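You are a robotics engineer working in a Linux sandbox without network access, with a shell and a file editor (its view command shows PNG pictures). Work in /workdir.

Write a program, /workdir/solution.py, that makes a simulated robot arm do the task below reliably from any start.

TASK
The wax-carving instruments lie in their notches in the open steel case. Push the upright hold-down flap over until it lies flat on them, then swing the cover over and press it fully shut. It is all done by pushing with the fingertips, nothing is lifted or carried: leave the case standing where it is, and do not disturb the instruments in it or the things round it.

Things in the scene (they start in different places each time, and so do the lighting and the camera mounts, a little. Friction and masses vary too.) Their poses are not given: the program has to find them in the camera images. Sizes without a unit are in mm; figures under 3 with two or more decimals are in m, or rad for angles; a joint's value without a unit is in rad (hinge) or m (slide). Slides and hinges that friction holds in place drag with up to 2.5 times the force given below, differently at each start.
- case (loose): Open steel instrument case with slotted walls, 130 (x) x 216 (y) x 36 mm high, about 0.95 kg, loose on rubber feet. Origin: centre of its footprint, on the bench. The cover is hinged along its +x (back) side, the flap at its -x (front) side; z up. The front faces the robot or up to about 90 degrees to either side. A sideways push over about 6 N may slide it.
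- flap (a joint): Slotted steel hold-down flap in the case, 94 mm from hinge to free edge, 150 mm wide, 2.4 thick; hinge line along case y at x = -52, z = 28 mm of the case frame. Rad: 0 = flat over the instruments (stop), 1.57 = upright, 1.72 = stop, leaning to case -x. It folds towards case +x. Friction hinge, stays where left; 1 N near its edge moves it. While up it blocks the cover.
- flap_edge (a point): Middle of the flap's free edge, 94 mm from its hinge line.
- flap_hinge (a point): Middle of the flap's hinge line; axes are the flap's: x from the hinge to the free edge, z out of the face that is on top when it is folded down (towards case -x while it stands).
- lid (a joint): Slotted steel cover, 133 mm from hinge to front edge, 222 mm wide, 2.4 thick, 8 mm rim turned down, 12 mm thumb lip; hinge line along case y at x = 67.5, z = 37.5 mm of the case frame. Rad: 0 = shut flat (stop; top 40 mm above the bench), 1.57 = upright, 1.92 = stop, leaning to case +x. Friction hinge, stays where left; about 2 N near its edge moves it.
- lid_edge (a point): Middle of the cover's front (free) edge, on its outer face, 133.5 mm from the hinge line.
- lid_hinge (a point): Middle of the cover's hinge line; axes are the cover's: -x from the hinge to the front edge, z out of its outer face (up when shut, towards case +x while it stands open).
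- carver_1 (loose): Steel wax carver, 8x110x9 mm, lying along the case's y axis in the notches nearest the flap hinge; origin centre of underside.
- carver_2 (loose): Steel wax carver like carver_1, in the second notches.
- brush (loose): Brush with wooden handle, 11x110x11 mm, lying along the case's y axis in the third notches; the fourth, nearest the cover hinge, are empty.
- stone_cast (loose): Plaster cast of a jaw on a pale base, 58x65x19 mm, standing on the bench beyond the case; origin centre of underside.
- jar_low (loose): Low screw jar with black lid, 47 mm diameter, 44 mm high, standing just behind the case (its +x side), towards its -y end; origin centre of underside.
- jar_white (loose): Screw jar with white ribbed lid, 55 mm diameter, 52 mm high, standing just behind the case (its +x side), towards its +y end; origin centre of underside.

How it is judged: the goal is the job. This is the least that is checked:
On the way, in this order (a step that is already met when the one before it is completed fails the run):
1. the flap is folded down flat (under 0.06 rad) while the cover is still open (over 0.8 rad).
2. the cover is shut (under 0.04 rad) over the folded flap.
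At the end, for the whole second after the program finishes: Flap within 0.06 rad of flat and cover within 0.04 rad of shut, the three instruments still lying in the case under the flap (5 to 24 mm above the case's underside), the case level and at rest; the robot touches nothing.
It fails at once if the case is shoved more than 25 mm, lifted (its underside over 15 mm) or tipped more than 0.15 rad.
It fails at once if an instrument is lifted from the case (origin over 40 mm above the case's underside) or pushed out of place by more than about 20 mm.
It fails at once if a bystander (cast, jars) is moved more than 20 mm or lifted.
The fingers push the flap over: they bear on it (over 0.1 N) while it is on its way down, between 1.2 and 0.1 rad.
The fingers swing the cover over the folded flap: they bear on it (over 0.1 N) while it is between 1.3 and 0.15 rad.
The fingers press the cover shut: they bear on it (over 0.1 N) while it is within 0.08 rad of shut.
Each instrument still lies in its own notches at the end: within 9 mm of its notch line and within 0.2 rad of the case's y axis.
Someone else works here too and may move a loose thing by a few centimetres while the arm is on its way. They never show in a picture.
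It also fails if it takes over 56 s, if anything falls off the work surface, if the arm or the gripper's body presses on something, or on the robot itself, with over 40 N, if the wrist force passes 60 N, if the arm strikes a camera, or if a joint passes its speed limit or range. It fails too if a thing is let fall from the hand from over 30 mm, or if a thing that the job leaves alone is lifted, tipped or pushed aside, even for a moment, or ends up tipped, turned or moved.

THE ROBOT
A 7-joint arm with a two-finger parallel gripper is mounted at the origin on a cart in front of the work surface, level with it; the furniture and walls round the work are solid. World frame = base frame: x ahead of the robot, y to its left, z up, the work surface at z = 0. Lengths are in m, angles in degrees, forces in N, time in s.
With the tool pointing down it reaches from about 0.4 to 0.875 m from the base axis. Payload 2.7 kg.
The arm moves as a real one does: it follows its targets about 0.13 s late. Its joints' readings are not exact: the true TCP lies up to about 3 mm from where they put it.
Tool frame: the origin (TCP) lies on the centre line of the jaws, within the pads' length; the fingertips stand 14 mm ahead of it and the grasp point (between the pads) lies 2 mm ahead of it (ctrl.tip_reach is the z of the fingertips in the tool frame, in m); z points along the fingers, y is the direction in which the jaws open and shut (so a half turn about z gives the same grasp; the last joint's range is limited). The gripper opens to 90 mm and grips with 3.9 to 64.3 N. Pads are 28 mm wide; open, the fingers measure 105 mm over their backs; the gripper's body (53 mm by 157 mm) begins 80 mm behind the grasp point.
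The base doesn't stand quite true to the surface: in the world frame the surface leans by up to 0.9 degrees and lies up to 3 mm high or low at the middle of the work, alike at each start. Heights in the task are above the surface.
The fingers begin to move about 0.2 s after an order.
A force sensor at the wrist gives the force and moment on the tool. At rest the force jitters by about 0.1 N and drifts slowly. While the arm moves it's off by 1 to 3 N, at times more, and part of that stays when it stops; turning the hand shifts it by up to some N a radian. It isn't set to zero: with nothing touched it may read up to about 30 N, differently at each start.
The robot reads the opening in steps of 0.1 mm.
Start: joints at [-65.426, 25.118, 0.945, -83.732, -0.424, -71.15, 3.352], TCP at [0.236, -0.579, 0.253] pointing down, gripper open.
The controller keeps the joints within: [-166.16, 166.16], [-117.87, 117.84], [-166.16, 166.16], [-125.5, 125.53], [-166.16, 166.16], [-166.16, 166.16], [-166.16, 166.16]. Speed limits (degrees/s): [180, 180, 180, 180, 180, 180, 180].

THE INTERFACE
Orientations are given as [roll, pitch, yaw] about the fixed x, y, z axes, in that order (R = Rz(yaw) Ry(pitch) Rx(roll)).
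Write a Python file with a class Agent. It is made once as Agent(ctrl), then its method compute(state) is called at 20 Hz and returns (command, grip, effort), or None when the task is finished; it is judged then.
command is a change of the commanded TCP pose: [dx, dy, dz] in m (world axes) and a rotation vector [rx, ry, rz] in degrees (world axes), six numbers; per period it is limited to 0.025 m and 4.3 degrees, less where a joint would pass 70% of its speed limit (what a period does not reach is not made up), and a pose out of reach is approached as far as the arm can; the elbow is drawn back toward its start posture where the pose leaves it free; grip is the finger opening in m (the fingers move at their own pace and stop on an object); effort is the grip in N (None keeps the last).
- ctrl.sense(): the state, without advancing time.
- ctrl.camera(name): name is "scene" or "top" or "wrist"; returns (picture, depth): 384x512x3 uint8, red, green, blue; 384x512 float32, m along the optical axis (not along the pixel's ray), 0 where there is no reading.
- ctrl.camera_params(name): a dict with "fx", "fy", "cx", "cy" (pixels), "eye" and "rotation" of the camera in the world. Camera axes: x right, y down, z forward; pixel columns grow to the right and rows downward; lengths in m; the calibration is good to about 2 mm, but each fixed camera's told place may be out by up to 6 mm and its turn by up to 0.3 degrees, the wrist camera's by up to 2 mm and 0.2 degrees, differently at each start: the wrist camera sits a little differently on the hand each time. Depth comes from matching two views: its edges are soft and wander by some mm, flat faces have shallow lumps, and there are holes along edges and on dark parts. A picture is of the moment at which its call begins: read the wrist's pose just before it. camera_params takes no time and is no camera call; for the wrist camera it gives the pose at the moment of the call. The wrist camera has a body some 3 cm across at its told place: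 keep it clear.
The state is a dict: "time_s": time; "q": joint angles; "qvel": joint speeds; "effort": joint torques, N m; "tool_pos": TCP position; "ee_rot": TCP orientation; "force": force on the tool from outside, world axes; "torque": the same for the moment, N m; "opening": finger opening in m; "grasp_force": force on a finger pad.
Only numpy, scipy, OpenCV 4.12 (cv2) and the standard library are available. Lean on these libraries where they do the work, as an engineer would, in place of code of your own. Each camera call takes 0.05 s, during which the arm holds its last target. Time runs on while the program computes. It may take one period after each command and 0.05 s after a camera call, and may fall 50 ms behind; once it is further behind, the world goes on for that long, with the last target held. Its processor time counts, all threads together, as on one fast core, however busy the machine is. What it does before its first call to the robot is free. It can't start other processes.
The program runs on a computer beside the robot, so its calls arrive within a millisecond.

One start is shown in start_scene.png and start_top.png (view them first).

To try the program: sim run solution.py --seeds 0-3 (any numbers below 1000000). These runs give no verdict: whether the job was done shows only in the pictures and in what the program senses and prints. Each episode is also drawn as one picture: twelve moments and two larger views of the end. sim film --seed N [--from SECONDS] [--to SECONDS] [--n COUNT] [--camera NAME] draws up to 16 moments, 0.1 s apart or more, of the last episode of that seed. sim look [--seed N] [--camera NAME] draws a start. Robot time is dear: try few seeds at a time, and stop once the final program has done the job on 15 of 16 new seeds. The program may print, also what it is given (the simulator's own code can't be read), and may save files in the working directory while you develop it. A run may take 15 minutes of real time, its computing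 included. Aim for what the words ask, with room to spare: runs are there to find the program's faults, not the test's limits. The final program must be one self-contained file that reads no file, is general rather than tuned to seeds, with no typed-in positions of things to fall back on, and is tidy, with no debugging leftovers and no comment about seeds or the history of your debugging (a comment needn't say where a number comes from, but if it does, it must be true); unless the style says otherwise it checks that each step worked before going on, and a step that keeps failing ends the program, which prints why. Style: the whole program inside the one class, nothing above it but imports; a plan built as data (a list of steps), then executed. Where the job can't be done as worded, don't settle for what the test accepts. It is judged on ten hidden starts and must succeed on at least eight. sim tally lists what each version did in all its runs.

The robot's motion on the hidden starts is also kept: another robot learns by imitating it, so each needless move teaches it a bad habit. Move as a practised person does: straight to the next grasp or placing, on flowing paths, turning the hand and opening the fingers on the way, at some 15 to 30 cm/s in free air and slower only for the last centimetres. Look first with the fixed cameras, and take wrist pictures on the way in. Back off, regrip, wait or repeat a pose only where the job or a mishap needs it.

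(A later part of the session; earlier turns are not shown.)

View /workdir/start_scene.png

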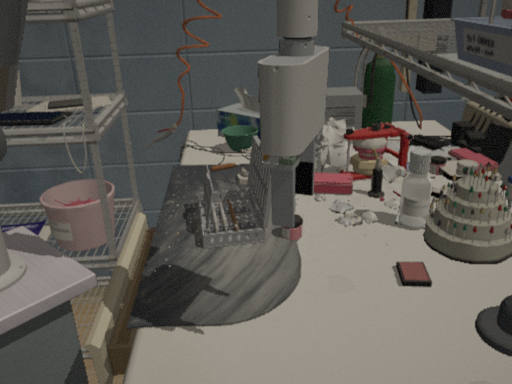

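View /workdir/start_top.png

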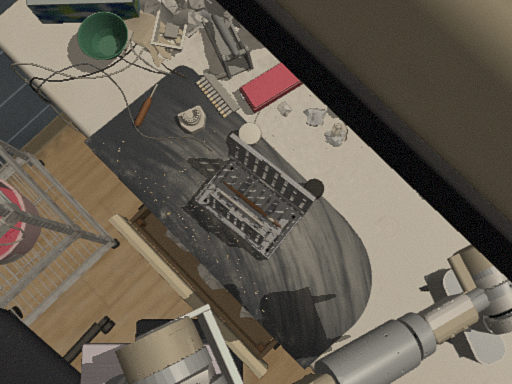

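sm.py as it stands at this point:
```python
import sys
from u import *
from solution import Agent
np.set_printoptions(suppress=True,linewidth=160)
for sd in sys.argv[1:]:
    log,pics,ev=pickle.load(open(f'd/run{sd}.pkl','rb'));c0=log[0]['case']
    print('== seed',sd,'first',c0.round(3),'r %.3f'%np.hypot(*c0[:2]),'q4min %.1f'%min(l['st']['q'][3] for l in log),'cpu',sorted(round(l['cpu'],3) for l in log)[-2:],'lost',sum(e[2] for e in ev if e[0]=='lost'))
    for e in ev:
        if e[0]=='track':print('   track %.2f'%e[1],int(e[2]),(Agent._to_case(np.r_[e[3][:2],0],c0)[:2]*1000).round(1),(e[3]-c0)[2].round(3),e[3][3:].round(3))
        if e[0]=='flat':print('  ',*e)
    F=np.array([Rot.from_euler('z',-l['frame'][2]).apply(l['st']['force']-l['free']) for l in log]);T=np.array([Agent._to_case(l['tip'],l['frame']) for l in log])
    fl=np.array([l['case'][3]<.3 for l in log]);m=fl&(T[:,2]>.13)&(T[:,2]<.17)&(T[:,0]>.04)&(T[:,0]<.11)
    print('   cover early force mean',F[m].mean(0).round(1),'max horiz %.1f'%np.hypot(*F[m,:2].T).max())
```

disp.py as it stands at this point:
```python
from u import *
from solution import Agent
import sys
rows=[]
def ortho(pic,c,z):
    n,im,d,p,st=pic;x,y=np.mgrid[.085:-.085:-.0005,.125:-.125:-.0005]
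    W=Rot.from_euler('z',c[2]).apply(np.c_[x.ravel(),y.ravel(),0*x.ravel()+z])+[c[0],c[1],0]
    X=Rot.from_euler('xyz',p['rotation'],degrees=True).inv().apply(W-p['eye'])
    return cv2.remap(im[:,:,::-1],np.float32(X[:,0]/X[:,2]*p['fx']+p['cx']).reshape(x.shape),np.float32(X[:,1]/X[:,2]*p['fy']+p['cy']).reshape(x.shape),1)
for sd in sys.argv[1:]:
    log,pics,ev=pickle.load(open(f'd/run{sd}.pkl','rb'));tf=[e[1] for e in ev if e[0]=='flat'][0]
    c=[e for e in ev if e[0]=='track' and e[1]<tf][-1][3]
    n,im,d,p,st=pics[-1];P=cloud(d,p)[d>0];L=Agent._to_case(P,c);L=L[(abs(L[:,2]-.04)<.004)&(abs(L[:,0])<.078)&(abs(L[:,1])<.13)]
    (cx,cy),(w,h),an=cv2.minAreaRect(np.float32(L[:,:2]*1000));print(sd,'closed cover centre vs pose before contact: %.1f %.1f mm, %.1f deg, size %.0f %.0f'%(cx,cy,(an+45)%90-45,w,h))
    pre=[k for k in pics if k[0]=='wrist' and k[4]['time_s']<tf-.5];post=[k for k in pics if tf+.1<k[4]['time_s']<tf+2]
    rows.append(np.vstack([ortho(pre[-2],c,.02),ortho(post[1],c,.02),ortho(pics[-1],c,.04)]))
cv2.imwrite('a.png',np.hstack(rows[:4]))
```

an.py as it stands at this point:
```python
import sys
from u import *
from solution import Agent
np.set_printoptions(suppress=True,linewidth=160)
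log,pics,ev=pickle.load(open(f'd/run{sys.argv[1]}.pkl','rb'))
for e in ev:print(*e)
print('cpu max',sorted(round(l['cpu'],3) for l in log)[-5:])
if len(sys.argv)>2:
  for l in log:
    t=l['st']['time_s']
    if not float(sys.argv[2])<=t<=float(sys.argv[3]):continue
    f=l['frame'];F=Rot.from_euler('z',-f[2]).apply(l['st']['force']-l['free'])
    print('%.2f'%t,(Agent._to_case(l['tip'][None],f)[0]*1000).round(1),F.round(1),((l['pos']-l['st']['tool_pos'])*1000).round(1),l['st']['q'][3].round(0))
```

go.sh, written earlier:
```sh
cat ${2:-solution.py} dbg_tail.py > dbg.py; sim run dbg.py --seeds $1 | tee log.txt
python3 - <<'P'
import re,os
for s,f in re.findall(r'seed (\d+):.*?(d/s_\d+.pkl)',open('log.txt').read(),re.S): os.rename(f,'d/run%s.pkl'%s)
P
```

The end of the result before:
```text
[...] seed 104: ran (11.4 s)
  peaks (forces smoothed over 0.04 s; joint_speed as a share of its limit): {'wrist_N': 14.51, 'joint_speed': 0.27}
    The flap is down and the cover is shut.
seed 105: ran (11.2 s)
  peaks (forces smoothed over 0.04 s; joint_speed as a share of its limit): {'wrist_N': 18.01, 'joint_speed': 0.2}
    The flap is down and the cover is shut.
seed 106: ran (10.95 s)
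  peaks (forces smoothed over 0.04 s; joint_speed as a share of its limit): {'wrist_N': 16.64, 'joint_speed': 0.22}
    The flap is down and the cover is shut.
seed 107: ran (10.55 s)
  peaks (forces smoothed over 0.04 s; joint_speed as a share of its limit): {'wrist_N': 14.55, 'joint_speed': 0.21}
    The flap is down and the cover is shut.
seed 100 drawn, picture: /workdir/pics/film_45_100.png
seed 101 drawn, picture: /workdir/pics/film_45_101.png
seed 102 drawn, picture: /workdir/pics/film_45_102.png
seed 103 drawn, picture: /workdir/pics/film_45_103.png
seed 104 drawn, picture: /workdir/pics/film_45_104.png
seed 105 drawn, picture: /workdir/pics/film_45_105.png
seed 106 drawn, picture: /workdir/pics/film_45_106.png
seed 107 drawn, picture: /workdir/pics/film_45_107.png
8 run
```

```bash
cd /workdir; sim run solution.py --seeds 108-115 | grep -v -e printed -e drawn; sim tally solution.py; python3 - <<'E'
import cv2,glob,numpy as np
I=[cv2.imread(glob.glob(f'pics/film_*_{s}.png')[0]) for s in range(100,116)]
E=[cv2.resize(i[675:,:600],(480,362)) for i in I]
cv2.imwrite('a.png',np.vstack([np.hstack(E[k*4:k*4+4]) for k in range(4)]))
S=[cv2.resize(np.hstack([i[50:190,70:230],i[50:190,670:830],i[275:415,370:530],i[500:640,970:1130]]),None,fx=1.5,fy=1.5) for i in I]
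cv2.imwrite('b.png',np.vstack([np.hstack(S[k*2:k*2+2]) for k in range(8)]))
E
```

View /workdir/a.png

View /workdir/b.png

```text
seed 108: ran (11.15 s)
  peaks (forces smoothed over 0.04 s; joint_speed as a share of its limit): {'wrist_N': 17.18, 'joint_speed': 0.19}
    The flap is down and the cover is shut.
seed 109: ran (11.35 s)
  peaks (forces smoothed over 0.04 s; joint_speed as a share of its limit): {'wrist_N': 16.71, 'joint_speed': 0.2}
    The flap is down and the cover is shut.
seed 110: ran (11.05 s)
  peaks (forces smoothed over 0.04 s; joint_speed as a share of its limit): {'wrist_N': 14.91, 'joint_speed': 0.21}
    The flap is down and the cover is shut.
seed 111: ran (10.6 s)
  peaks (forces smoothed over 0.04 s; joint_speed as a share of its limit): {'wrist_N': 14.2, 'joint_speed': 0.2}
    The flap is down and the cover is shut.
seed 112: ran (11.5 s)
  peaks (forces smoothed over 0.04 s; joint_speed as a share of its limit): {'wrist_N': 17.26, 'joint_speed': 0.33}
    The flap is down and the cover is shut.
seed 113: ran (10.7 s)
  peaks (forces smoothed over 0.04 s; joint_speed as a share of its limit): {'wrist_N': 16.75, 'joint_speed': 0.19}
    The flap is down and the cover is shut.
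seed 114: ran (10.5 s)
  peaks (forces smoothed over 0.04 s; joint_speed as a share of its limit): {'wrist_N': 15.44, 'joint_speed': 0.21}
    The flap is down and the cover is shut.
seed 115: ran (10.75 s)
  peaks (forces smoothed over 0.04 s; joint_speed as a share of its limit): {'wrist_N': 15.89, 'joint_speed': 0.24}
    The flap is down and the cover is shut.
8 run
version 1, grab.py: 2 runs, on seeds 0-1; peak wrist force 0 N, highest fall 0 mm, largest shift of a thing to be left alone 0 mm
version 2, grab.py: 16 runs, on seeds 0-15; peak wrist force 0 N, highest fall 0 mm, largest shift of a thing to be left alone 0 mm
version 3, probe.py: 2 runs, on seeds 3,12; peak wrist force 2 N, highest fall 0 mm, largest shift of a thing to be left alone 0 mm
version 4, dbg.py: 1 runs, on seeds 3; peak wrist force 16 N, highest fall 0 mm, largest shift of a thing to be left alone 4 mm
version 5, dbg.py: 5 runs, on seeds 0-2,11-12; peak wrist force 17 N, highest fall 0 mm, largest shift of a thing to be left alone 2 mm
version 6, dbg.py: 7 runs, on seeds 4-10; peak wrist force 18 N, highest fall 0 mm, largest shift of a thing to be left alone 2 mm
version 7, dbg.py: 1 runs, on seeds 8; peak wrist force 16 N, highest fall 0 mm, largest shift of a thing to be left alone 2 mm
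version 8, dbg.py: 1 runs, on seeds 1; peak wrist force 14 N, highest fall 0 mm, largest shift of a thing to be left alone 0 mm
version 9, dbg.py: 1 runs, on seeds 6; peak wrist force 17 N, highest fall 0 mm, largest shift of a thing to be left alone 0 mm
version 10, dbg.py: 1 runs, on seeds 13; peak wrist force 16 N, highest fall 0 mm, largest shift of a thing to be left alone 0 mm
version 11, solution.py as it stands: 16 runs, on seeds 100-115; peak wrist force 18 N, highest fall 0 mm, largest shift of a thing to be left alone 16 mm
```

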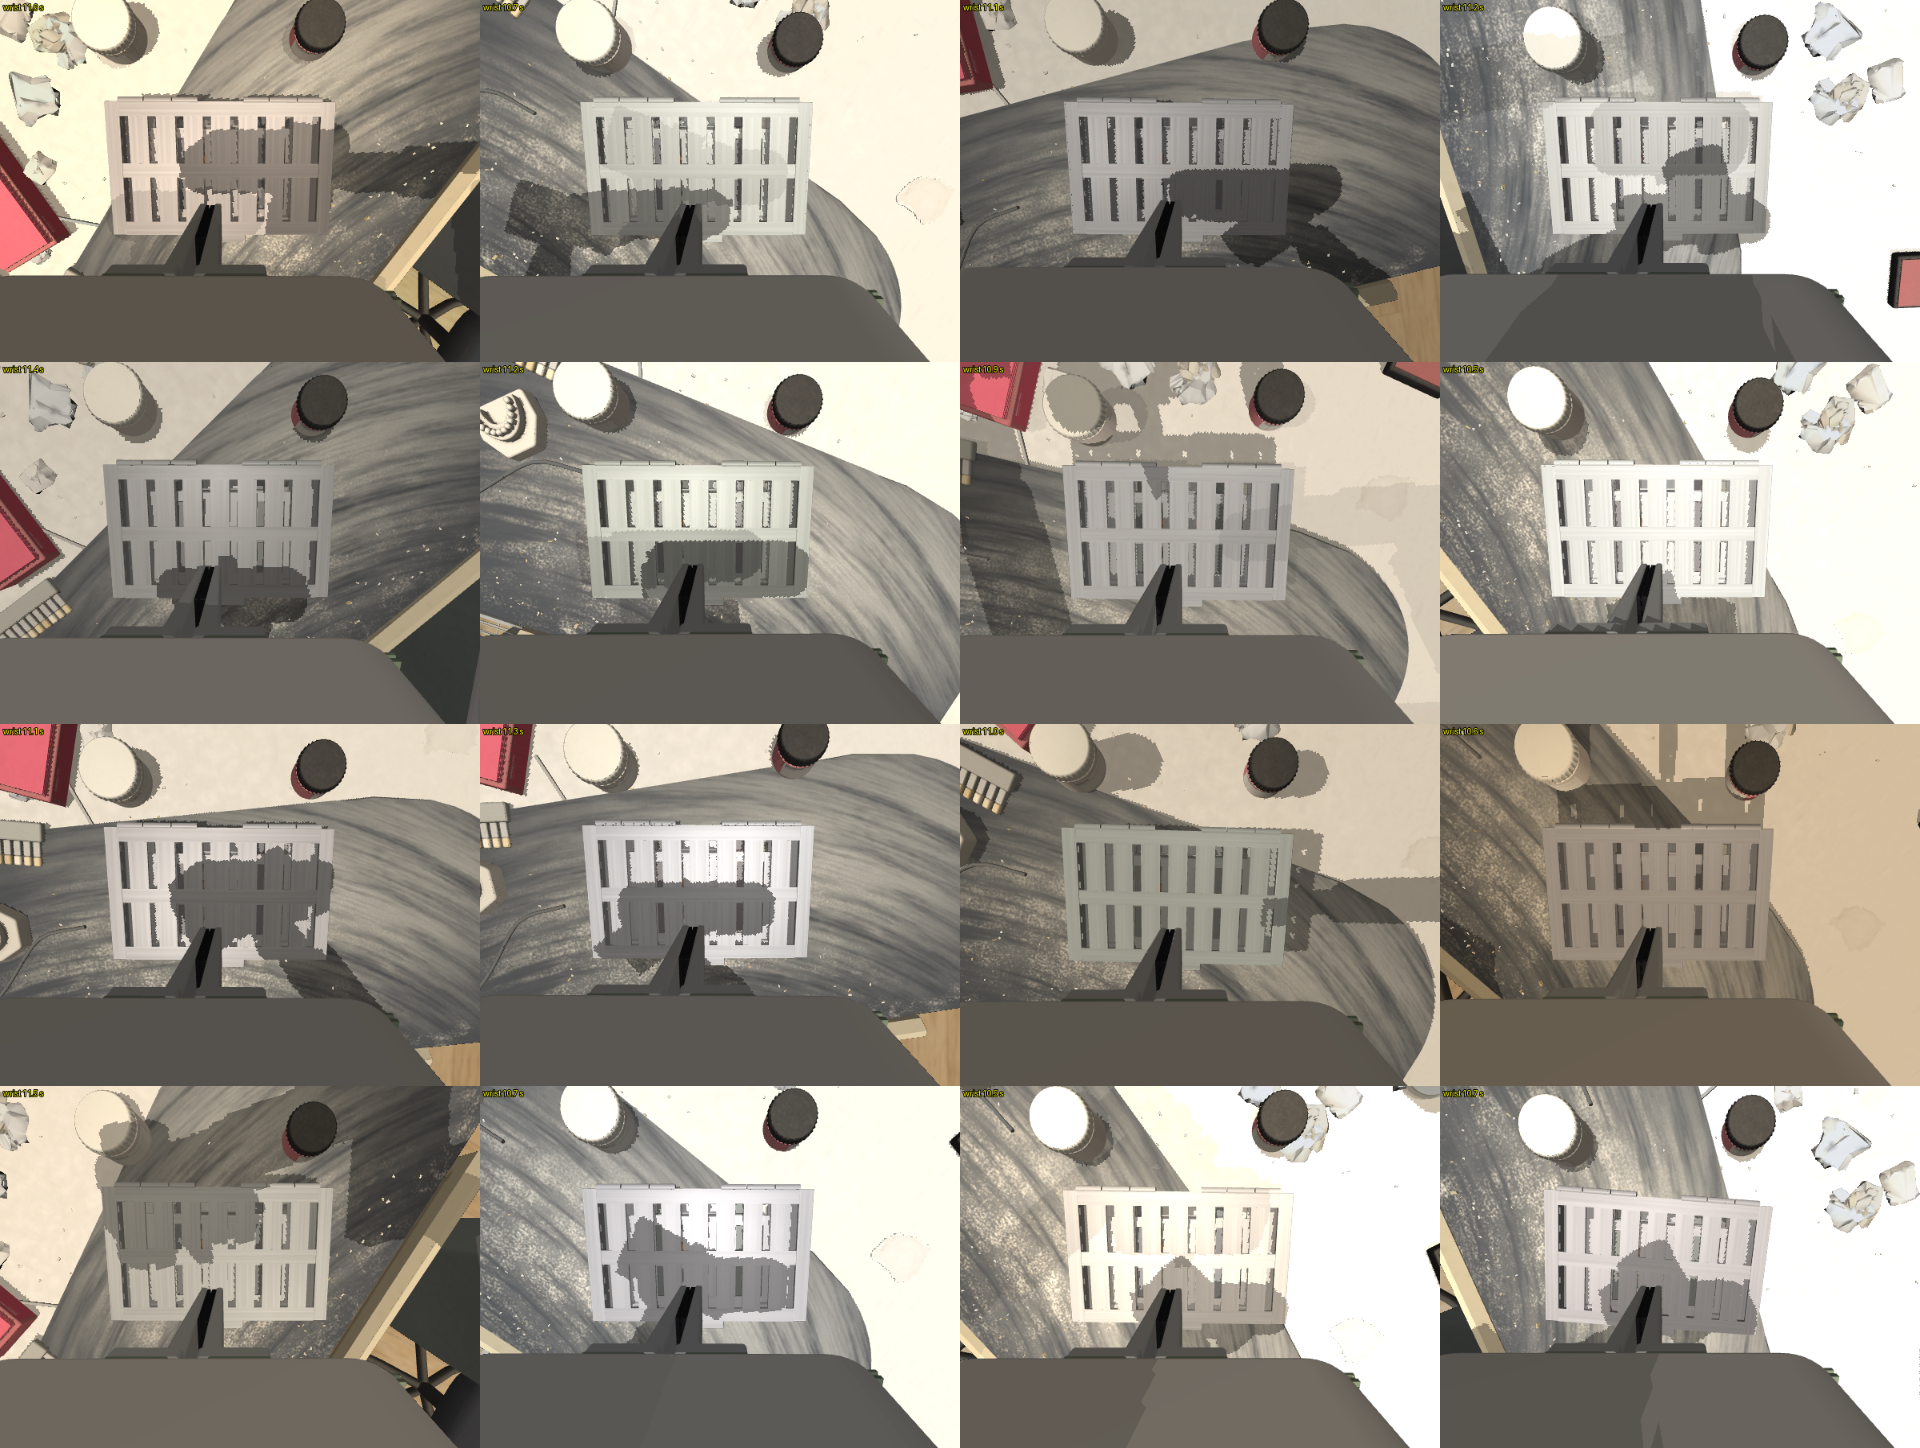

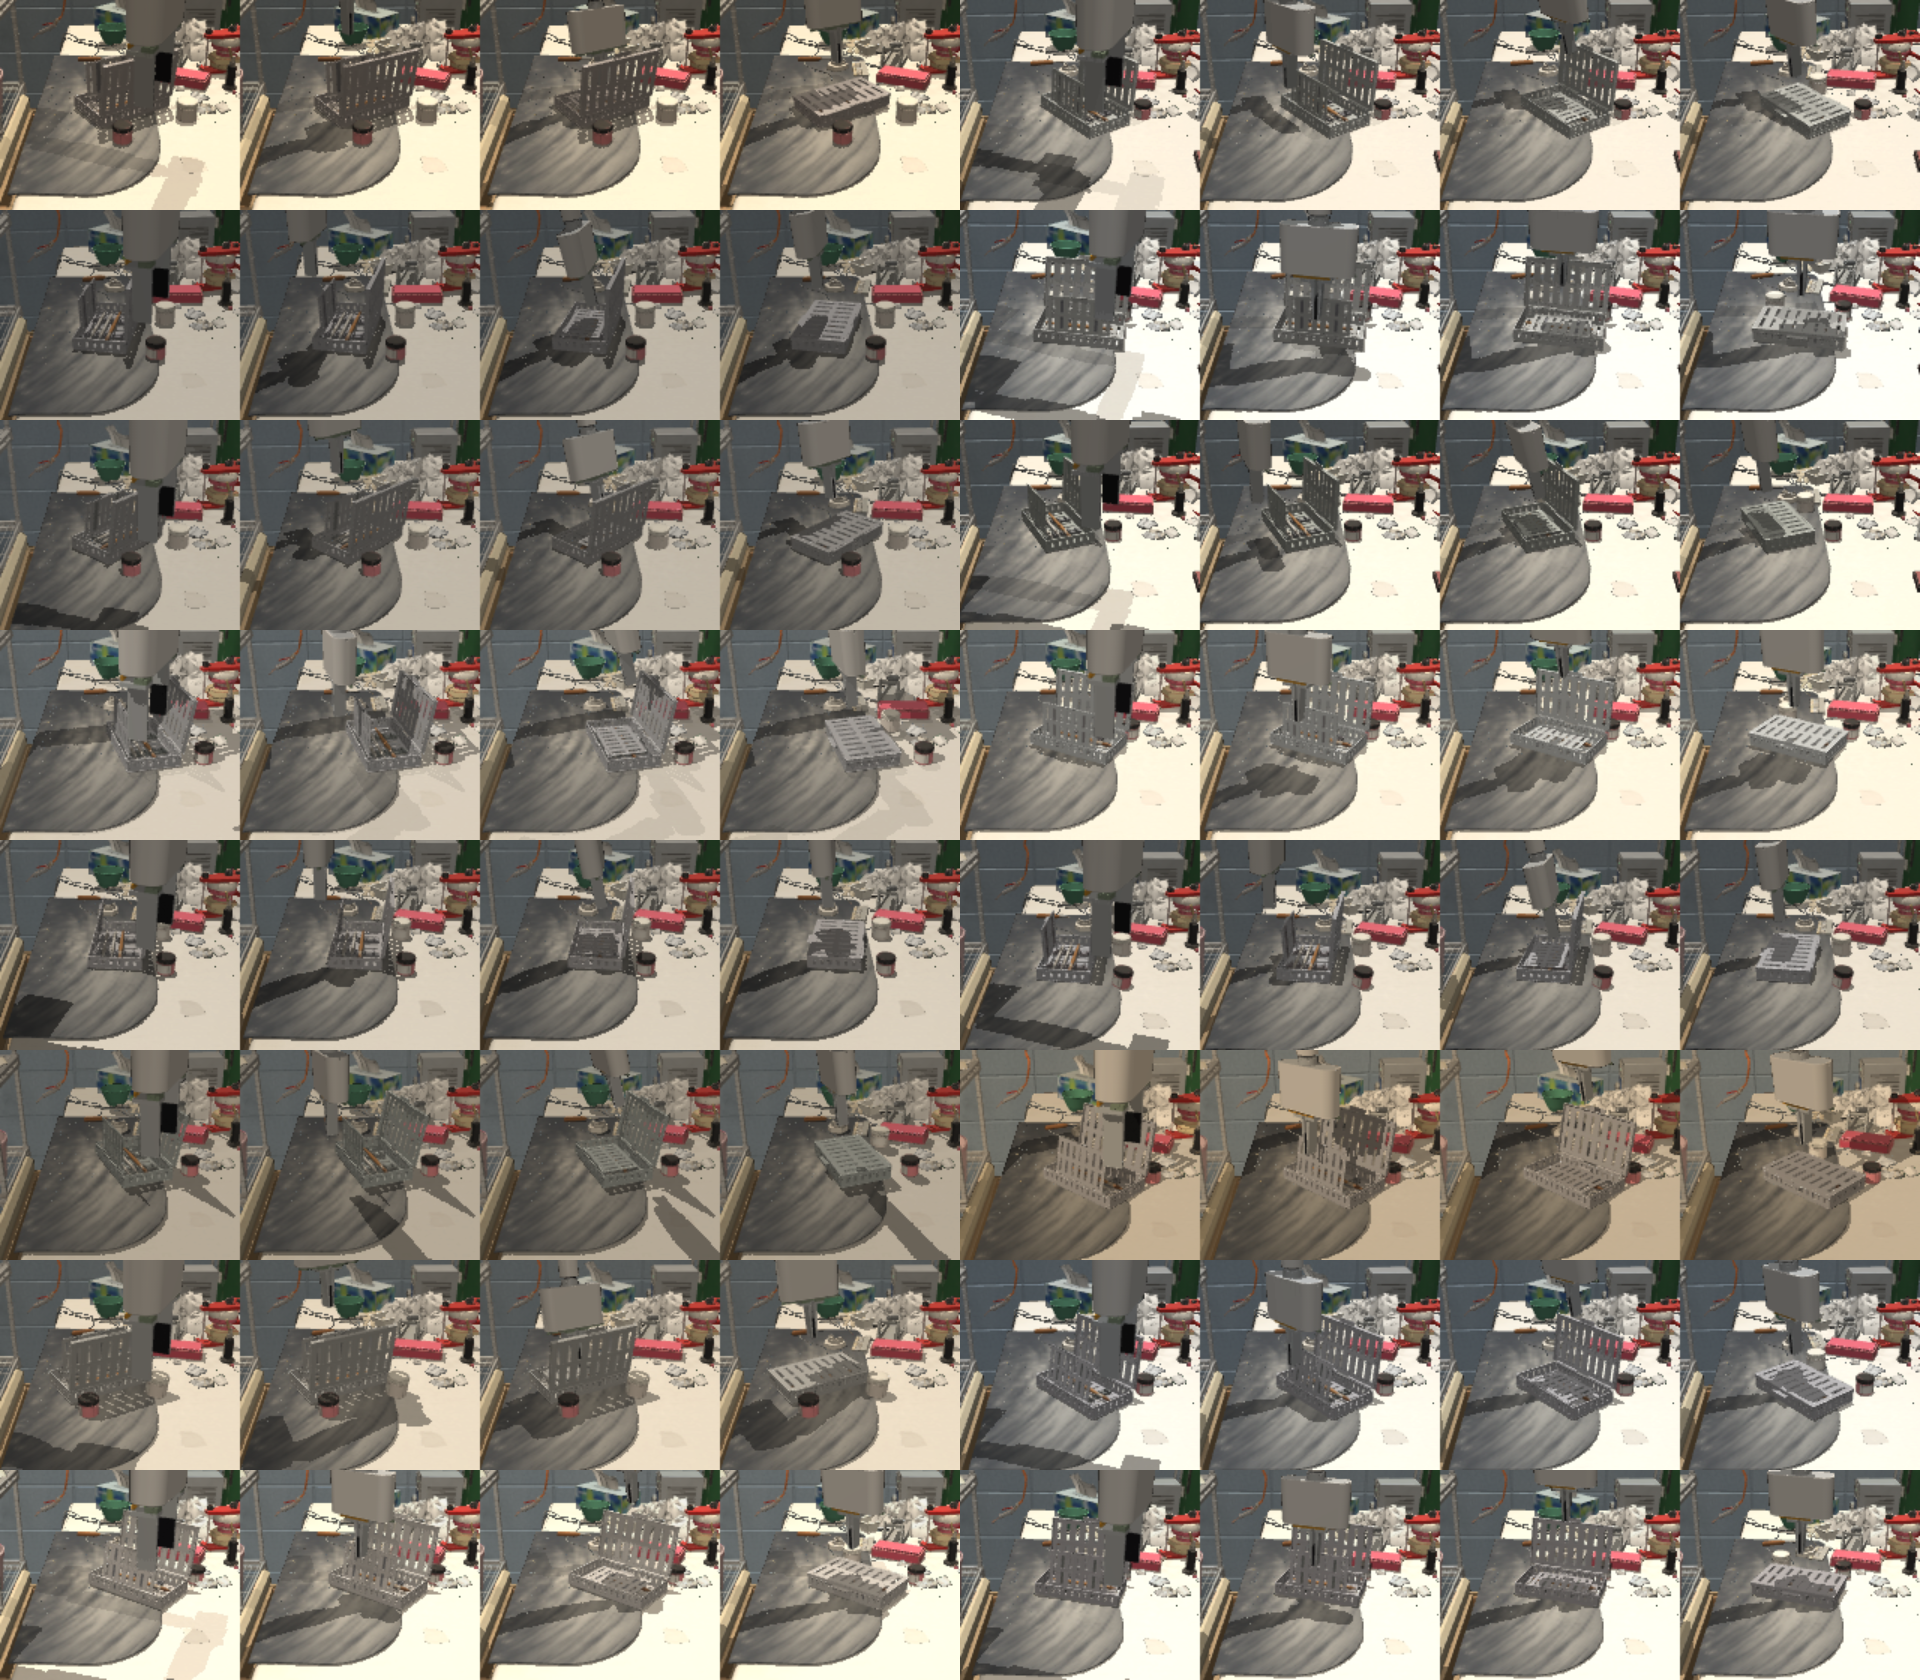

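```bash
cd /workdir; sh go.sh 115 >/dev/null; sim tally | tail -1; sh go.sh 110 >/dev/null; python3 sm.py 115 110; python3 disp.py 115 110; python3 an.py 115 5.7 9 | grep -v -e track -e lost; sim film --seed 115 --from 6.1 --to 7.6 --n 16
```

```text
version 12, dbg.py: 1 runs, on seeds 115; peak wrist force 16 N, highest fall 0 mm, largest shift of a thing to be left alone 16 mm
== seed 115 first [ 0.497 -0.26   0.469  1.446  1.702] r 0.561 q4min -111.7 cpu [0.015, 0.045] lost 0
   track 1.35 1 [1.1 0.3] 0.014 [1.443 1.702]
   track 1.65 1 [1.4 1.1] 0.013 [1.445 1.702]
   track 1.95 1 [1.9 2.1] 0.013 [1.447 1.702]
   flat 3.9 True flap [-0.0118 -0.0017] 0.0309
   track 4.40 1 [3.3 3. ] 0.01 [-0.002  1.689]
   track 4.70 1 [3.1 2.3] 0.013 [-0.009  1.692]
   track 5.00 1 [3.8 2.6] 0.014 [-0.013  1.687]
   flat 8.55 True cover [-0.0165 -0.0002] 0.04
   flat 9.4 True cover [-0.0164  0.0003] 0.1183
   cover early force mean [2.9 1.1 5.3] max horiz 5.3
== seed 110 first [ 0.503 -0.273 -0.423  1.574  1.744] r 0.573 q4min -116.8 cpu [0.018, 0.051] lost 0
   track 1.40 1 [2.9 5.4] -0.017 [1.582 1.808]
   track 1.70 1 [3.1 5.4] -0.014 [1.583 1.808]
   track 2.00 1 [4.5 6. ] -0.021 [1.598 1.808]
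   flat 4.15 True flap [-0.0076  0.    ] 0.0308
   track 4.60 1 [3.4 5.6] -0.015 [0.026 1.767]
   track 4.90 1 [3.6 6. ] -0.016 [0.022 1.765]
   track 5.20 1 [4. 6.] -0.015 [0.019 1.763]
   flat 8.85 True cover [-0.0116  0.002 ] 0.0402
   flat 9.7 True cover [-0.012   0.0021] 0.1183
   cover early force mean [3.4 0.7 6.7] max horiz 6.2
115 closed cover centre vs pose before contact: -7.0 4.4 mm, -3.4 deg, size 222 141
110 closed cover centre vs pose before contact: -3.8 2.4 mm, -1.3 deg, size 225 139
flat 3.9 True flap [-0.0118 -0.0017] 0.0309
flat 8.55 True cover [-0.0165 -0.0002] 0.04
flat 9.4 True cover [-0.0164  0.0003] 0.1183
cpu max [0.01, 0.012, 0.014, 0.015, 0.045]
5.70 [142.3   0.5 171.3] [-0.3 -0.1 -1. ] [-15.4  -8.7  -8.2] -96.0
5.75 [139.3   2.3 167.4] [ 0.1  0.5 -0.1] [-15.  -10.4  -4.4] -96.0
5.80 [134.8   3.2 163.8] [-1.1  0.4 -1. ] [-13.8 -10.8  -0.9] -97.0
5.85 [129.8   3.2 161. ] [-1.3  0.9 -1.5] [-12.5 -10.1   1.7] -97.0
5.90 [125.2   2.7 159.9] [-1.3  0.  -0.2] [-11.7  -9.    2.6] -97.0
5.95 [120.9   1.9 159.9] [-1.5  0.5 -0.5] [-11.4  -8.    2.2] -98.0
6.00 [117.    1.2 160.4] [-0.6  0.4  1. ] [-11.2  -7.2   1.3] -98.0
6.05 [113.1   0.7 161. ] [-0.6  0.1  0.4] [-11.2  -6.6   0.2] -98.0
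6.10 [109.4   0.3 161.4] [-0.4  0.1  0.9] [-11.1  -6.1  -0.7] -99.0
6.15 [105.7   0.  161.6] [0.6 0.4 0.2] [-11.   -5.8  -1.6] -99.0
6.20 [102.2  -0.2 161.6] [1.9 1.6 1.2] [-10.9  -5.5  -2.2] -99.0
6.25 [100.2   0.2 162.1] [4.4 2.8 5.2] [-12.1  -6.6  -3.5] -99.0
6.30 [ 98.    0.2 162.5] [4.6 2.6 7.2] [-14.3  -7.8  -5. ] -100.0
6.35 [ 95.1  -0.2 162.6] [4.5 1.6 7.9] [-16.6  -8.5  -6.6] -100.0
6.40 [ 91.6  -0.9 162.4] [4.9 1.  9.6] [-18.5  -8.7  -8.1] -100.0
6.45 [ 87.4  -1.5 161.9] [4.2 1.2 8.6] [-19.6  -8.7  -9.3] -100.0
6.50 [ 82.4  -1.4 160.5] [3.2 1.5 7.1] [-19.6  -8.8 -10. ] -101.0
6.55 [ 76.9  -1.1 158.6] [3.3 1.7 6.5] [-19.   -8.8 -10.2] -101.0
6.60 [ 71.3  -1.  156.6] [3.8 1.  6.5] [-18.5  -8.6 -10.5] -102.0
6.65 [ 65.8  -1.1 154.4] [2.6 0.9 6.7] [-18.   -8.3 -10.8] -102.0
6.70 [ 60.4  -1.1 152.2] [1.8 2.  5. ] [-17.5  -8.  -11.1] -102.0
6.75 [ 55.2  -1.  149.8] [2.  1.  4.3] [-17.1  -7.9 -11.5] -103.0
6.80 [ 50.3  -0.8 147.3] [ 2.  -0.2  4. ] [-16.7  -7.9 -11.9] -103.0
6.85 [ 45.4  -0.5 144.8] [ 2.4 -0.3  4.3] [-16.3  -8.  -12.4] -103.0
6.90 [ 40.7  -0.3 142.5] [3.3 0.3 5.3] [-16.   -8.  -13.2] -104.0
6.95 [ 35.6  -0.2 140.1] [2.9 1.4 4.9] [-15.3  -7.9 -14.2] -104.0
7.00 [ 30.5  -0.1 137.8] [3.  1.9 4.4] [-14.5  -7.6 -15.3] -105.0
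7.05 [ 25.3  -0.1 135.1] [2.8 3.3 4.3] [-13.5  -7.1 -16.3] -105.0
7.10 [ 20.   -0.5 131.7] [2.1 2.7 3.4] [-12.4  -6.  -16.8] -105.0
7.15 [ 14.5  -1.2 127.8] [2.7 1.8 4.6] [-11.2  -4.6 -16.9] -105.0
7.20 [  9.5  -1.6 123.6] [2.4 2.8 4.5] [-10.1  -3.6 -16.9] -106.0
7.25 [  5.2  -1.8 119.2] [1.9 2.1 5. ] [ -9.3  -2.9 -17. ] -106.0
7.30 [  1.2  -2.  114.8] [1.  1.2 4.9] [ -8.7  -2.3 -17.1] -106.0
7.35 [ -2.3  -2.1 110.3] [-0.2  2.1  4.3] [ -8.1  -1.9 -17.3] -106.0
7.40 [ -5.7  -2.  105.7] [0.8 2.2 6.3] [ -7.4  -1.6 -17.6] -107.0
7.45 [ -9.   -2.  101.1] [-0.5  2.   5.9] [ -6.6  -1.3 -17.9] -107.0
7.50 [-12.1  -1.8  96.4] [-0.2  2.   5.5] [ -5.7  -1.  -18.2] -107.0
7.55 [-15.   -1.7  91.5] [-0.1  2.6  6.1] [ -4.8  -0.6 -18.6] -107.0
7.60 [-17.7  -1.5  86.6] [-0.3  2.4  6.4] [ -3.8  -0.3 -18.9] -107.0
7.65 [-20.1  -1.4  81.5] [-0.7  2.5  5.2] [ -2.9   0.  -19.1] -108.0
7.70 [-22.   -1.4  76.3] [-2.1  3.1  4.3] [ -2.2   0.4 -19.3] -108.0
7.75 [-23.5  -1.4  71. ] [-1.9  2.4  5.1] [ -1.6   0.7 -19.4] -108.0
7.80 [-24.6  -1.4  65.7] [-2.9  2.   4.7] [ -1.    1.  -18.4] -108.0
7.85 [-25.6  -1.3  60.3] [-2.3  2.1  4.6] [ -0.4   1.2 -15.5] -109.0
7.90 [-26.3  -1.   55. ] [-2.8  1.1  4.5] [  0.3   1.3 -11.3] -109.0
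7.95 [-26.8  -0.8  50.4] [-2.9  0.1  3.8] [ 0.9  1.3 -7.3] -109.0
8.00 [-27.   -0.6  47. ] [-2.8 -0.1  4. ] [ 1.2  1.3 -4.5] -109.0
8.05 [-27.1  -0.7  45.1] [-3.4 -0.   3.6] [ 1.1  1.4 -3.1] -109.0
8.10 [-27.   -0.7  44. ] [-3.6  0.   4.1] [ 1.   1.4 -2.7] -109.0
8.15 [-26.8  -0.9  43.4] [-3.5 -0.1  4.1] [ 0.9  1.4 -2.7] -109.0
8.20 [-26.6  -1.   43. ] [-3.5  0.4  3.9] [ 0.6  1.5 -2.9] -109.0
8.25 [-26.5  -1.2  42.6] [-3.6 -0.   4.1] [ 0.4  1.5 -3.1] -109.0
8.30 [-26.4  -1.3  42.1] [-3.4 -0.2  4.3] [ 0.3  1.6 -3.2] -109.0
8.35 [-26.4  -1.3  41.6] [-3.3  0.1  4. ] [ 0.3  1.6 -3.3] -109.0
8.40 [-26.3  -1.2  41. ] [-3.9  0.   4.5] [ 0.3  1.5 -3.3] -109.0
8.45 [-26.1  -1.1  40.4] [-3.3 -0.4  5.2] [ 0.1  1.3 -3.2] -109.0
8.50 [-26.1  -1.1  40.1] [-4.3  1.4 14.1] [0.1 1.3 1. ] -109.0
8.55 [-26.1  -1.1  40. ] [-4.4  2.1 16.6] [0.1 1.3 2.2] -109.0
8.65 [-26.1  -1.1  40. ] [-3.7  1.1 14.7] [0.2 1.3 8.9] -109.0
8.70 [-26.2  -1.1  40. ] [-3.4  0.8 14.2] [ 0.2  1.3 15. ] -109.0
8.75 [-26.2  -0.9  40.4] [-0.3 -3.3  1.9] [ 0.4  1.2 22.6] -109.0
8.80 [-26.7   1.8  42. ] [-0.2  0.2 -1.4] [ 1.9 -0.9 30.6] -109.0
8.85 [-27.4   4.3  46.1] [ 0.3  0.9 -1.7] [ 3.6 -2.8 37.7] -109.0
8.90 [-27.3   4.8  53.3] [ 1.2 -0.2 -1.1] [ 3.8 -3.3 40.9] -109.0
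8.95 [-26.7   4.3  62.6] [-1.1  0.4  0.3] [ 3.  -3.1 40.3] -108.0
9.00 [-26.    3.9  72.9] [-0.5 -0.1  0.6] [ 2.3 -3.  36.8] -108.0
picture: /workdir/pics/part_1_115.png
```

View /workdir/pics/part_1_115.png

```bash
cd /workdir; sim tally | tail -2; python3 an.py 110 6.3 7.9 | grep -v -e track -e lost; sim film --seed 115 --from 6.1 --to 8.3 --n 12 --camera top
```

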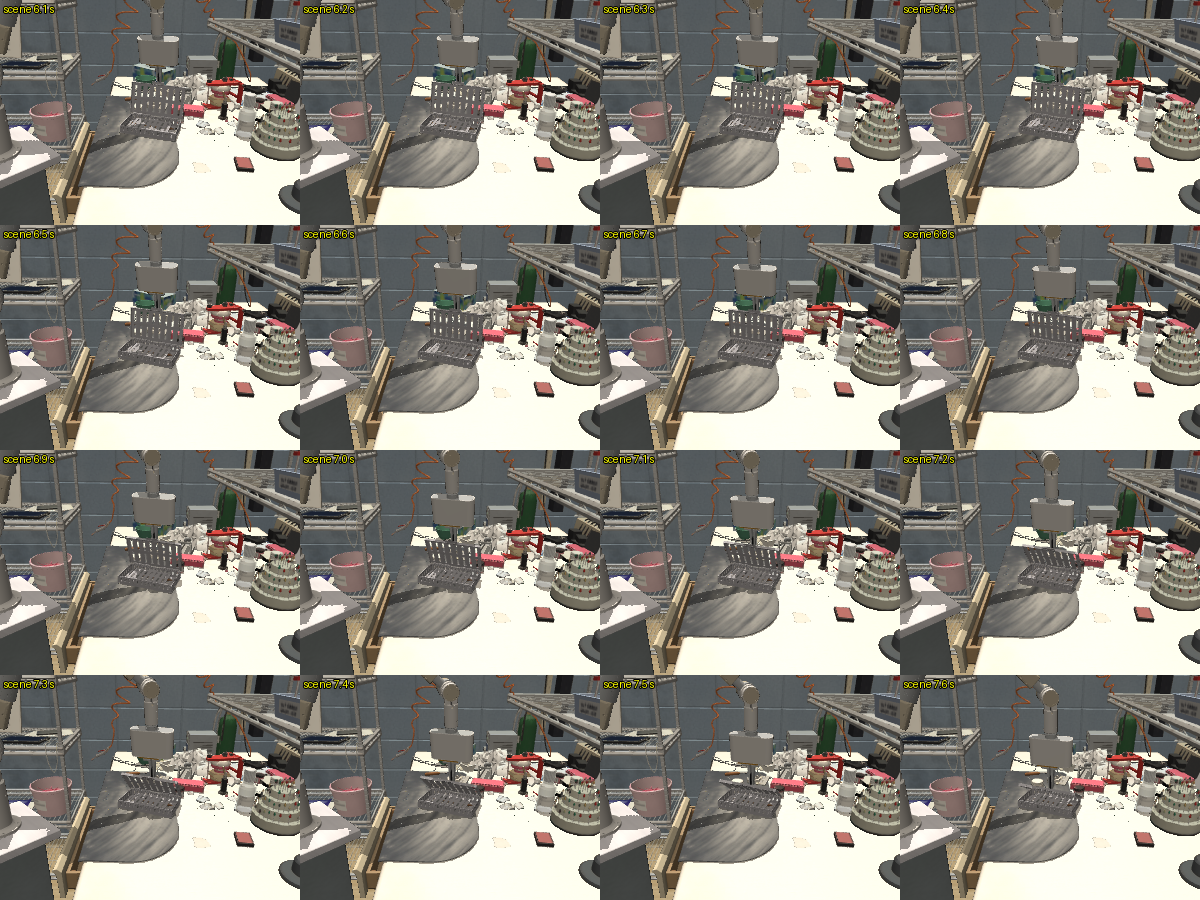

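```text
version 11, solution.py as it stands: 16 runs, on seeds 100-115; peak wrist force 18 N, highest fall 0 mm, largest shift of a thing to be left alone 16 mm
version 12, dbg.py: 2 runs, on seeds 110,115; peak wrist force 16 N, highest fall 0 mm, largest shift of a thing to be left alone 16 mm
flat 4.15 True flap [-0.0076  0.    ] 0.0308
flat 8.85 True cover [-0.0116  0.002 ] 0.0402
flat 9.7 True cover [-0.012   0.0021] 0.1183
cpu max [0.012, 0.013, 0.014, 0.018, 0.051]
6.30 [125.7  -1.1 157.8] [-0.7  0.4  0.9] [-11.    6.4   0.6] -93.0
6.35 [122.2  -1.3 158.6] [-0.5 -0.7  1. ] [-10.9   6.6  -0.3] -93.0
6.40 [118.7  -1.3 159. ] [-1.1  0.5  1.5] [-10.8   6.5  -1. ] -94.0
6.45 [115.1  -1.1 159.2] [-0.7  0.6  0.6] [-10.8   6.3  -1.5] -94.0
6.50 [113.   -0.4 160. ] [3.9 2.6 3.8] [-12.4   6.2  -2.6] -95.0
6.55 [110.9   0.6 161. ] [5.1 2.5 5.7] [-15.1   6.4  -4.3] -95.0
6.60 [108.2   0.9 161.7] [5.6 1.5 7. ] [-17.6   7.2  -5.9] -96.0
6.65 [104.9   0.5 162.1] [6.1 1.  8.9] [-19.3   8.5  -7.2] -96.0
6.70 [101.   -0.1 162.1] [5.3 0.3 9.4] [-20.4   9.7  -8.5] -97.0
6.75 [ 96.3  -0.4 161.7] [4.5 0.6 8.7] [-20.8  10.1  -9.5] -97.0
6.80 [ 90.7  -0.4 160.5] [3.4 1.5 7.5] [-20.5  10.   -9.9] -98.0
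6.85 [ 84.8  -0.2 158.9] [2.6 0.5 7.4] [-20.    9.5 -10. ] -99.0
6.90 [ 79.   -0.1 157.1] [2.6 0.4 6.9] [-19.4   9.2 -10.1] -100.0
6.95 [ 73.3  -0.2 155.2] [ 2.9 -0.2  6.5] [-18.8   9.  -10.3] -100.0
7.00 [ 67.7  -0.2 153.3] [1.7 0.9 5.6] [-18.3   8.8 -10.5] -101.0
7.05 [ 62.2  -0.2 151.2] [2.7 0.9 4.7] [-17.8   8.6 -10.8] -102.0
7.10 [ 56.6  -0.3 148.8] [2.8 1.4 4.1] [-17.1   8.3 -10.9] -102.0
7.15 [ 51.   -0.3 146.1] [2.5 0.7 5.7] [-16.4   8.  -10.9] -103.0
7.20 [ 45.8  -0.3 143.5] [ 1.9 -0.   5.5] [-16.    7.8 -11. ] -104.0
7.25 [ 40.6  -0.3 140.8] [3.1 0.5 6.2] [-15.4   7.5 -11.3] -104.0
7.30 [ 35.4  -0.3 137.9] [2.1 0.2 5.4] [-14.8   7.2 -11.6] -105.0
7.35 [ 30.4  -0.2 134.9] [1.5 0.8 5.7] [-14.2   6.9 -12. ] -105.0
7.40 [ 25.7  -0.2 131.8] [0.7 1.3 5.2] [-13.7   6.6 -12.6] -106.0
7.45 [ 21.3  -0.1 128.8] [0.7 1.5 5. ] [-13.3   6.4 -13.4] -106.0
7.50 [ 17.3  -0.  126.2] [2.1 1.8 3.9] [-13.1   6.1 -14.8] -106.0
7.55 [ 13.7   0.1 123.7] [2.  1.2 2.5] [-13.    6.  -16.6] -107.0
7.60 [ 10.3   0.2 121.2] [3.3 1.  2.4] [-12.9   5.9 -18.4] -107.0
7.65 [  6.8   0.2 117.8] [1.3 2.  4.9] [-12.6   5.7 -19.6] -107.0
7.70 [  2.7   0.3 113.5] [0.6 2.1 5.4] [-11.6   5.1 -19.9] -108.0
7.75 [ -1.4   0.2 108.5] [0.4 2.4 4.4] [-10.3   4.6 -19.8] -108.0
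7.80 [ -5.3   0.2 103.3] [-0.   2.3  3.9] [ -8.9   4.  -19.5] -108.0
7.85 [-9.2  0.3 97.9] [0.9 3.6 4.3] [ -7.5   3.2 -19.2] -108.0
7.90 [-12.8   0.4  92.5] [1.5 3.7 3.2] [ -6.1   2.4 -18.9] -109.0
picture: /workdir/pics/part_2_115.png
```

```bash
cd /workdir; sim film --seed 115 --from 6.1 --to 7.0 --n 2; python3 -c "
import cv2,glob
for f in sorted(glob.glob('pics/part*115*')):print(f,cv2.imread(f).shape)"; python3 an.py 115 1.9 4.3 | grep -v -e track -e lost
```

```text
picture: /workdir/pics/part_3_115.png
pics/part_1_115.png (900, 1200, 3)
pics/part_2_115.png (675, 1200, 3)
pics/part_3_115.png (450, 1200, 3)
flat 3.9 True flap [-0.0118 -0.0017] 0.0309
flat 8.55 True cover [-0.0165 -0.0002] 0.04
flat 9.4 True cover [-0.0164  0.0003] 0.1183
cpu max [0.01, 0.012, 0.014, 0.015, 0.045]
1.90 [-121.7  -13.9  123.8] [ 0.4 -1.9  0.2] [ 27.2  29.7 -13.5] -112.0
1.95 [-109.6   -9.1  120.5] [ 2.3  1.3 -0. ] [ 22.9  22.2 -10.2] -112.0
2.05 [-92.9  -2.1 115.8] [ 0.3 -0.2 -0.1] [17.4 11.4 -5.5] -112.0
2.10 [-88.4   0.1 114. ] [-0.1 -0.1 -0.6] [17.5  9.  -4. ] -112.0
2.15 [-83.3   1.1 112.9] [ 0.6  0.8 -0.5] [16.4  7.3 -3.3] -111.0
2.20 [-77.3   0.5 112.4] [ 0.8  0.7 -1. ] [13.9  6.7 -3.4] -111.0
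2.25 [-71.3   0.1 112.1] [ 1.3 -0.2 -0.8] [11.4  5.9 -3.7] -111.0
2.30 [-66.2   0.1 111.6] [ 1.6 -0.5 -0. ] [10.   5.1 -4. ] -111.0
2.35 [-62.5   0.  110.9] [ 1.4 -0.5 -0.1] [ 9.6  5.  -4.2] -110.0
2.40 [-59.3  -0.1 110. ] [ 0.5  0.7 -1. ] [ 9.9  5.3 -4.5] -110.0
2.45 [-56.2  -0.2 109.1] [-0.7  0.2  0.6] [11.4  6.2 -5.4] -110.0
2.50 [-53.3  -0.3 108.1] [-1.2 -1.4  1.4] [13.1  7.2 -6.7] -110.0
2.55 [-49.6  -0.4 106.9] [-0.2 -0.4  1.5] [14.   7.8 -8. ] -110.0
2.60 [-45.2  -0.5 105.3] [ 0.2 -0.1  1.6] [14.2  8.  -9.3] -110.0
2.65 [-40.3  -0.6 103.3] [0.  0.3 1. ] [ 13.9   7.9 -10.4] -110.0
2.70 [-35.3  -0.6 100.9] [-0.1 -0.9  1.1] [ 13.3   7.6 -11.4] -110.0
2.75 [-30.4  -0.6  98.2] [-0.  -0.7  1.4] [ 12.6   7.3 -12.3] -110.0
2.80 [-25.6  -0.7  95.3] [-0.5  0.2  0.6] [ 11.8   7.  -13.2] -110.0
2.85 [-21.   -0.8  92.2] [-0.4  1.   0.3] [ 11.    6.7 -14.2] -110.0
2.90 [-16.5  -1.4  89. ] [-0.6  0.9 -0.5] [  9.9   6.7 -15.3] -110.0
2.95 [-12.2  -2.2  85.7] [ 0.1  0.5 -0.8] [  8.5   6.9 -16.4] -110.0
3.00 [-7.9 -3.1 82.2] [-0.7  1.  -0. ] [  6.9   7.  -17.6] -110.0
3.05 [-4.2 -3.4 78.2] [-1.8  0.7  0.2] [  5.8   6.8 -18.5] -110.0
3.10 [-1.  -3.2 73.6] [-0.4  0.2  0.8] [  5.    6.2 -18.9] -110.0
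3.15 [ 2.  -3.  68.9] [-0.  -0.3  0.7] [  4.2   5.5 -19.4] -110.0
3.20 [ 4.6 -2.8 63.9] [-0.2 -0.8  1.9] [  3.4   4.8 -19.7] -110.0
3.25 [ 6.7 -2.4 58.8] [ 1.2 -1.5  1.4] [  2.8   4.1 -19.6] -110.0
3.30 [ 8.5 -2.  53.4] [2.  0.2 1.8] [  2.1   3.3 -17.7] -110.0
3.35 [ 9.9 -1.6 48.1] [ 2.1 -0.2  0.5] [  1.2   2.4 -14. ] -111.0
3.40 [10.9 -1.2 43. ] [ 0.8 -0.3  0.4] [ 0.5  1.6 -9.6] -111.0
3.45 [11.5 -0.8 38.9] [ 0.4 -1.9  0.1] [ 0.2  1.  -6.2] -111.0
3.50 [11.7 -0.6 36.2] [ 0.6 -0.8  0.3] [ 0.   0.7 -4. ] -111.0
3.55 [11.8 -0.5 34.7] [ 0.3 -1.3  0.4] [-0.   0.6 -3.1] -111.0
3.60 [11.9 -0.5 33.8] [ 0.4 -1.3  0.4] [-0.   0.5 -2.8] -111.0
3.65 [11.9 -0.4 33.2] [ 0.4 -1.5  0.3] [ 0.   0.5 -2.8] -111.0
3.70 [11.9 -0.3 32.7] [ 0.2 -1.3  0.6] [ 0.1  0.3 -2.9] -111.0
3.75 [11.8 -0.1 32.1] [ 0.3 -1.4  0.8] [ 0.3  0.2 -2.9] -111.0
3.80 [11.7  0.1 31.4] [ 0.2 -1.4  1.6] [ 0.4  0.1 -2.9] -111.0
3.85 [11.7  0.1 31. ] [ 0.3 -1.5  9.7] [0.4 0.1 1. ] -111.0
3.90 [11.7  0.1 30.9] [ 0.5 -1.2 13.8] [0.4 0.1 3.3] -111.0
4.00 [11.6  0.1 30.9] [ 0.7 -2.  11.1] [0.5 0.1 9.2] -111.0
4.05 [11.7  0.1 31. ] [ 0.3 -1.8  9.3] [ 0.4  0.1 15.1] -111.0
4.10 [11.5  0.5 31.5] [ 1.6 -2.9 -0.3] [ 0.8 -0.2 22.5] -111.0
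4.15 [ 9.9  3.4 33.1] [-1.6  0.7 -2.5] [ 3.4 -1.9 30.5] -111.0
4.20 [ 9.   4.9 37.4] [-0.4  0.9 -2.3] [ 4.9 -2.8 37.5] -111.0
4.25 [ 9.2  4.7 44.8] [-0.1  0.6 -2.3] [ 4.7 -2.6 42.5] -110.0
4.30 [10.1  4.  54.5] [ 0.9 -2.4 -1.8] [ 3.9 -2.3 45.4] -110.0
```

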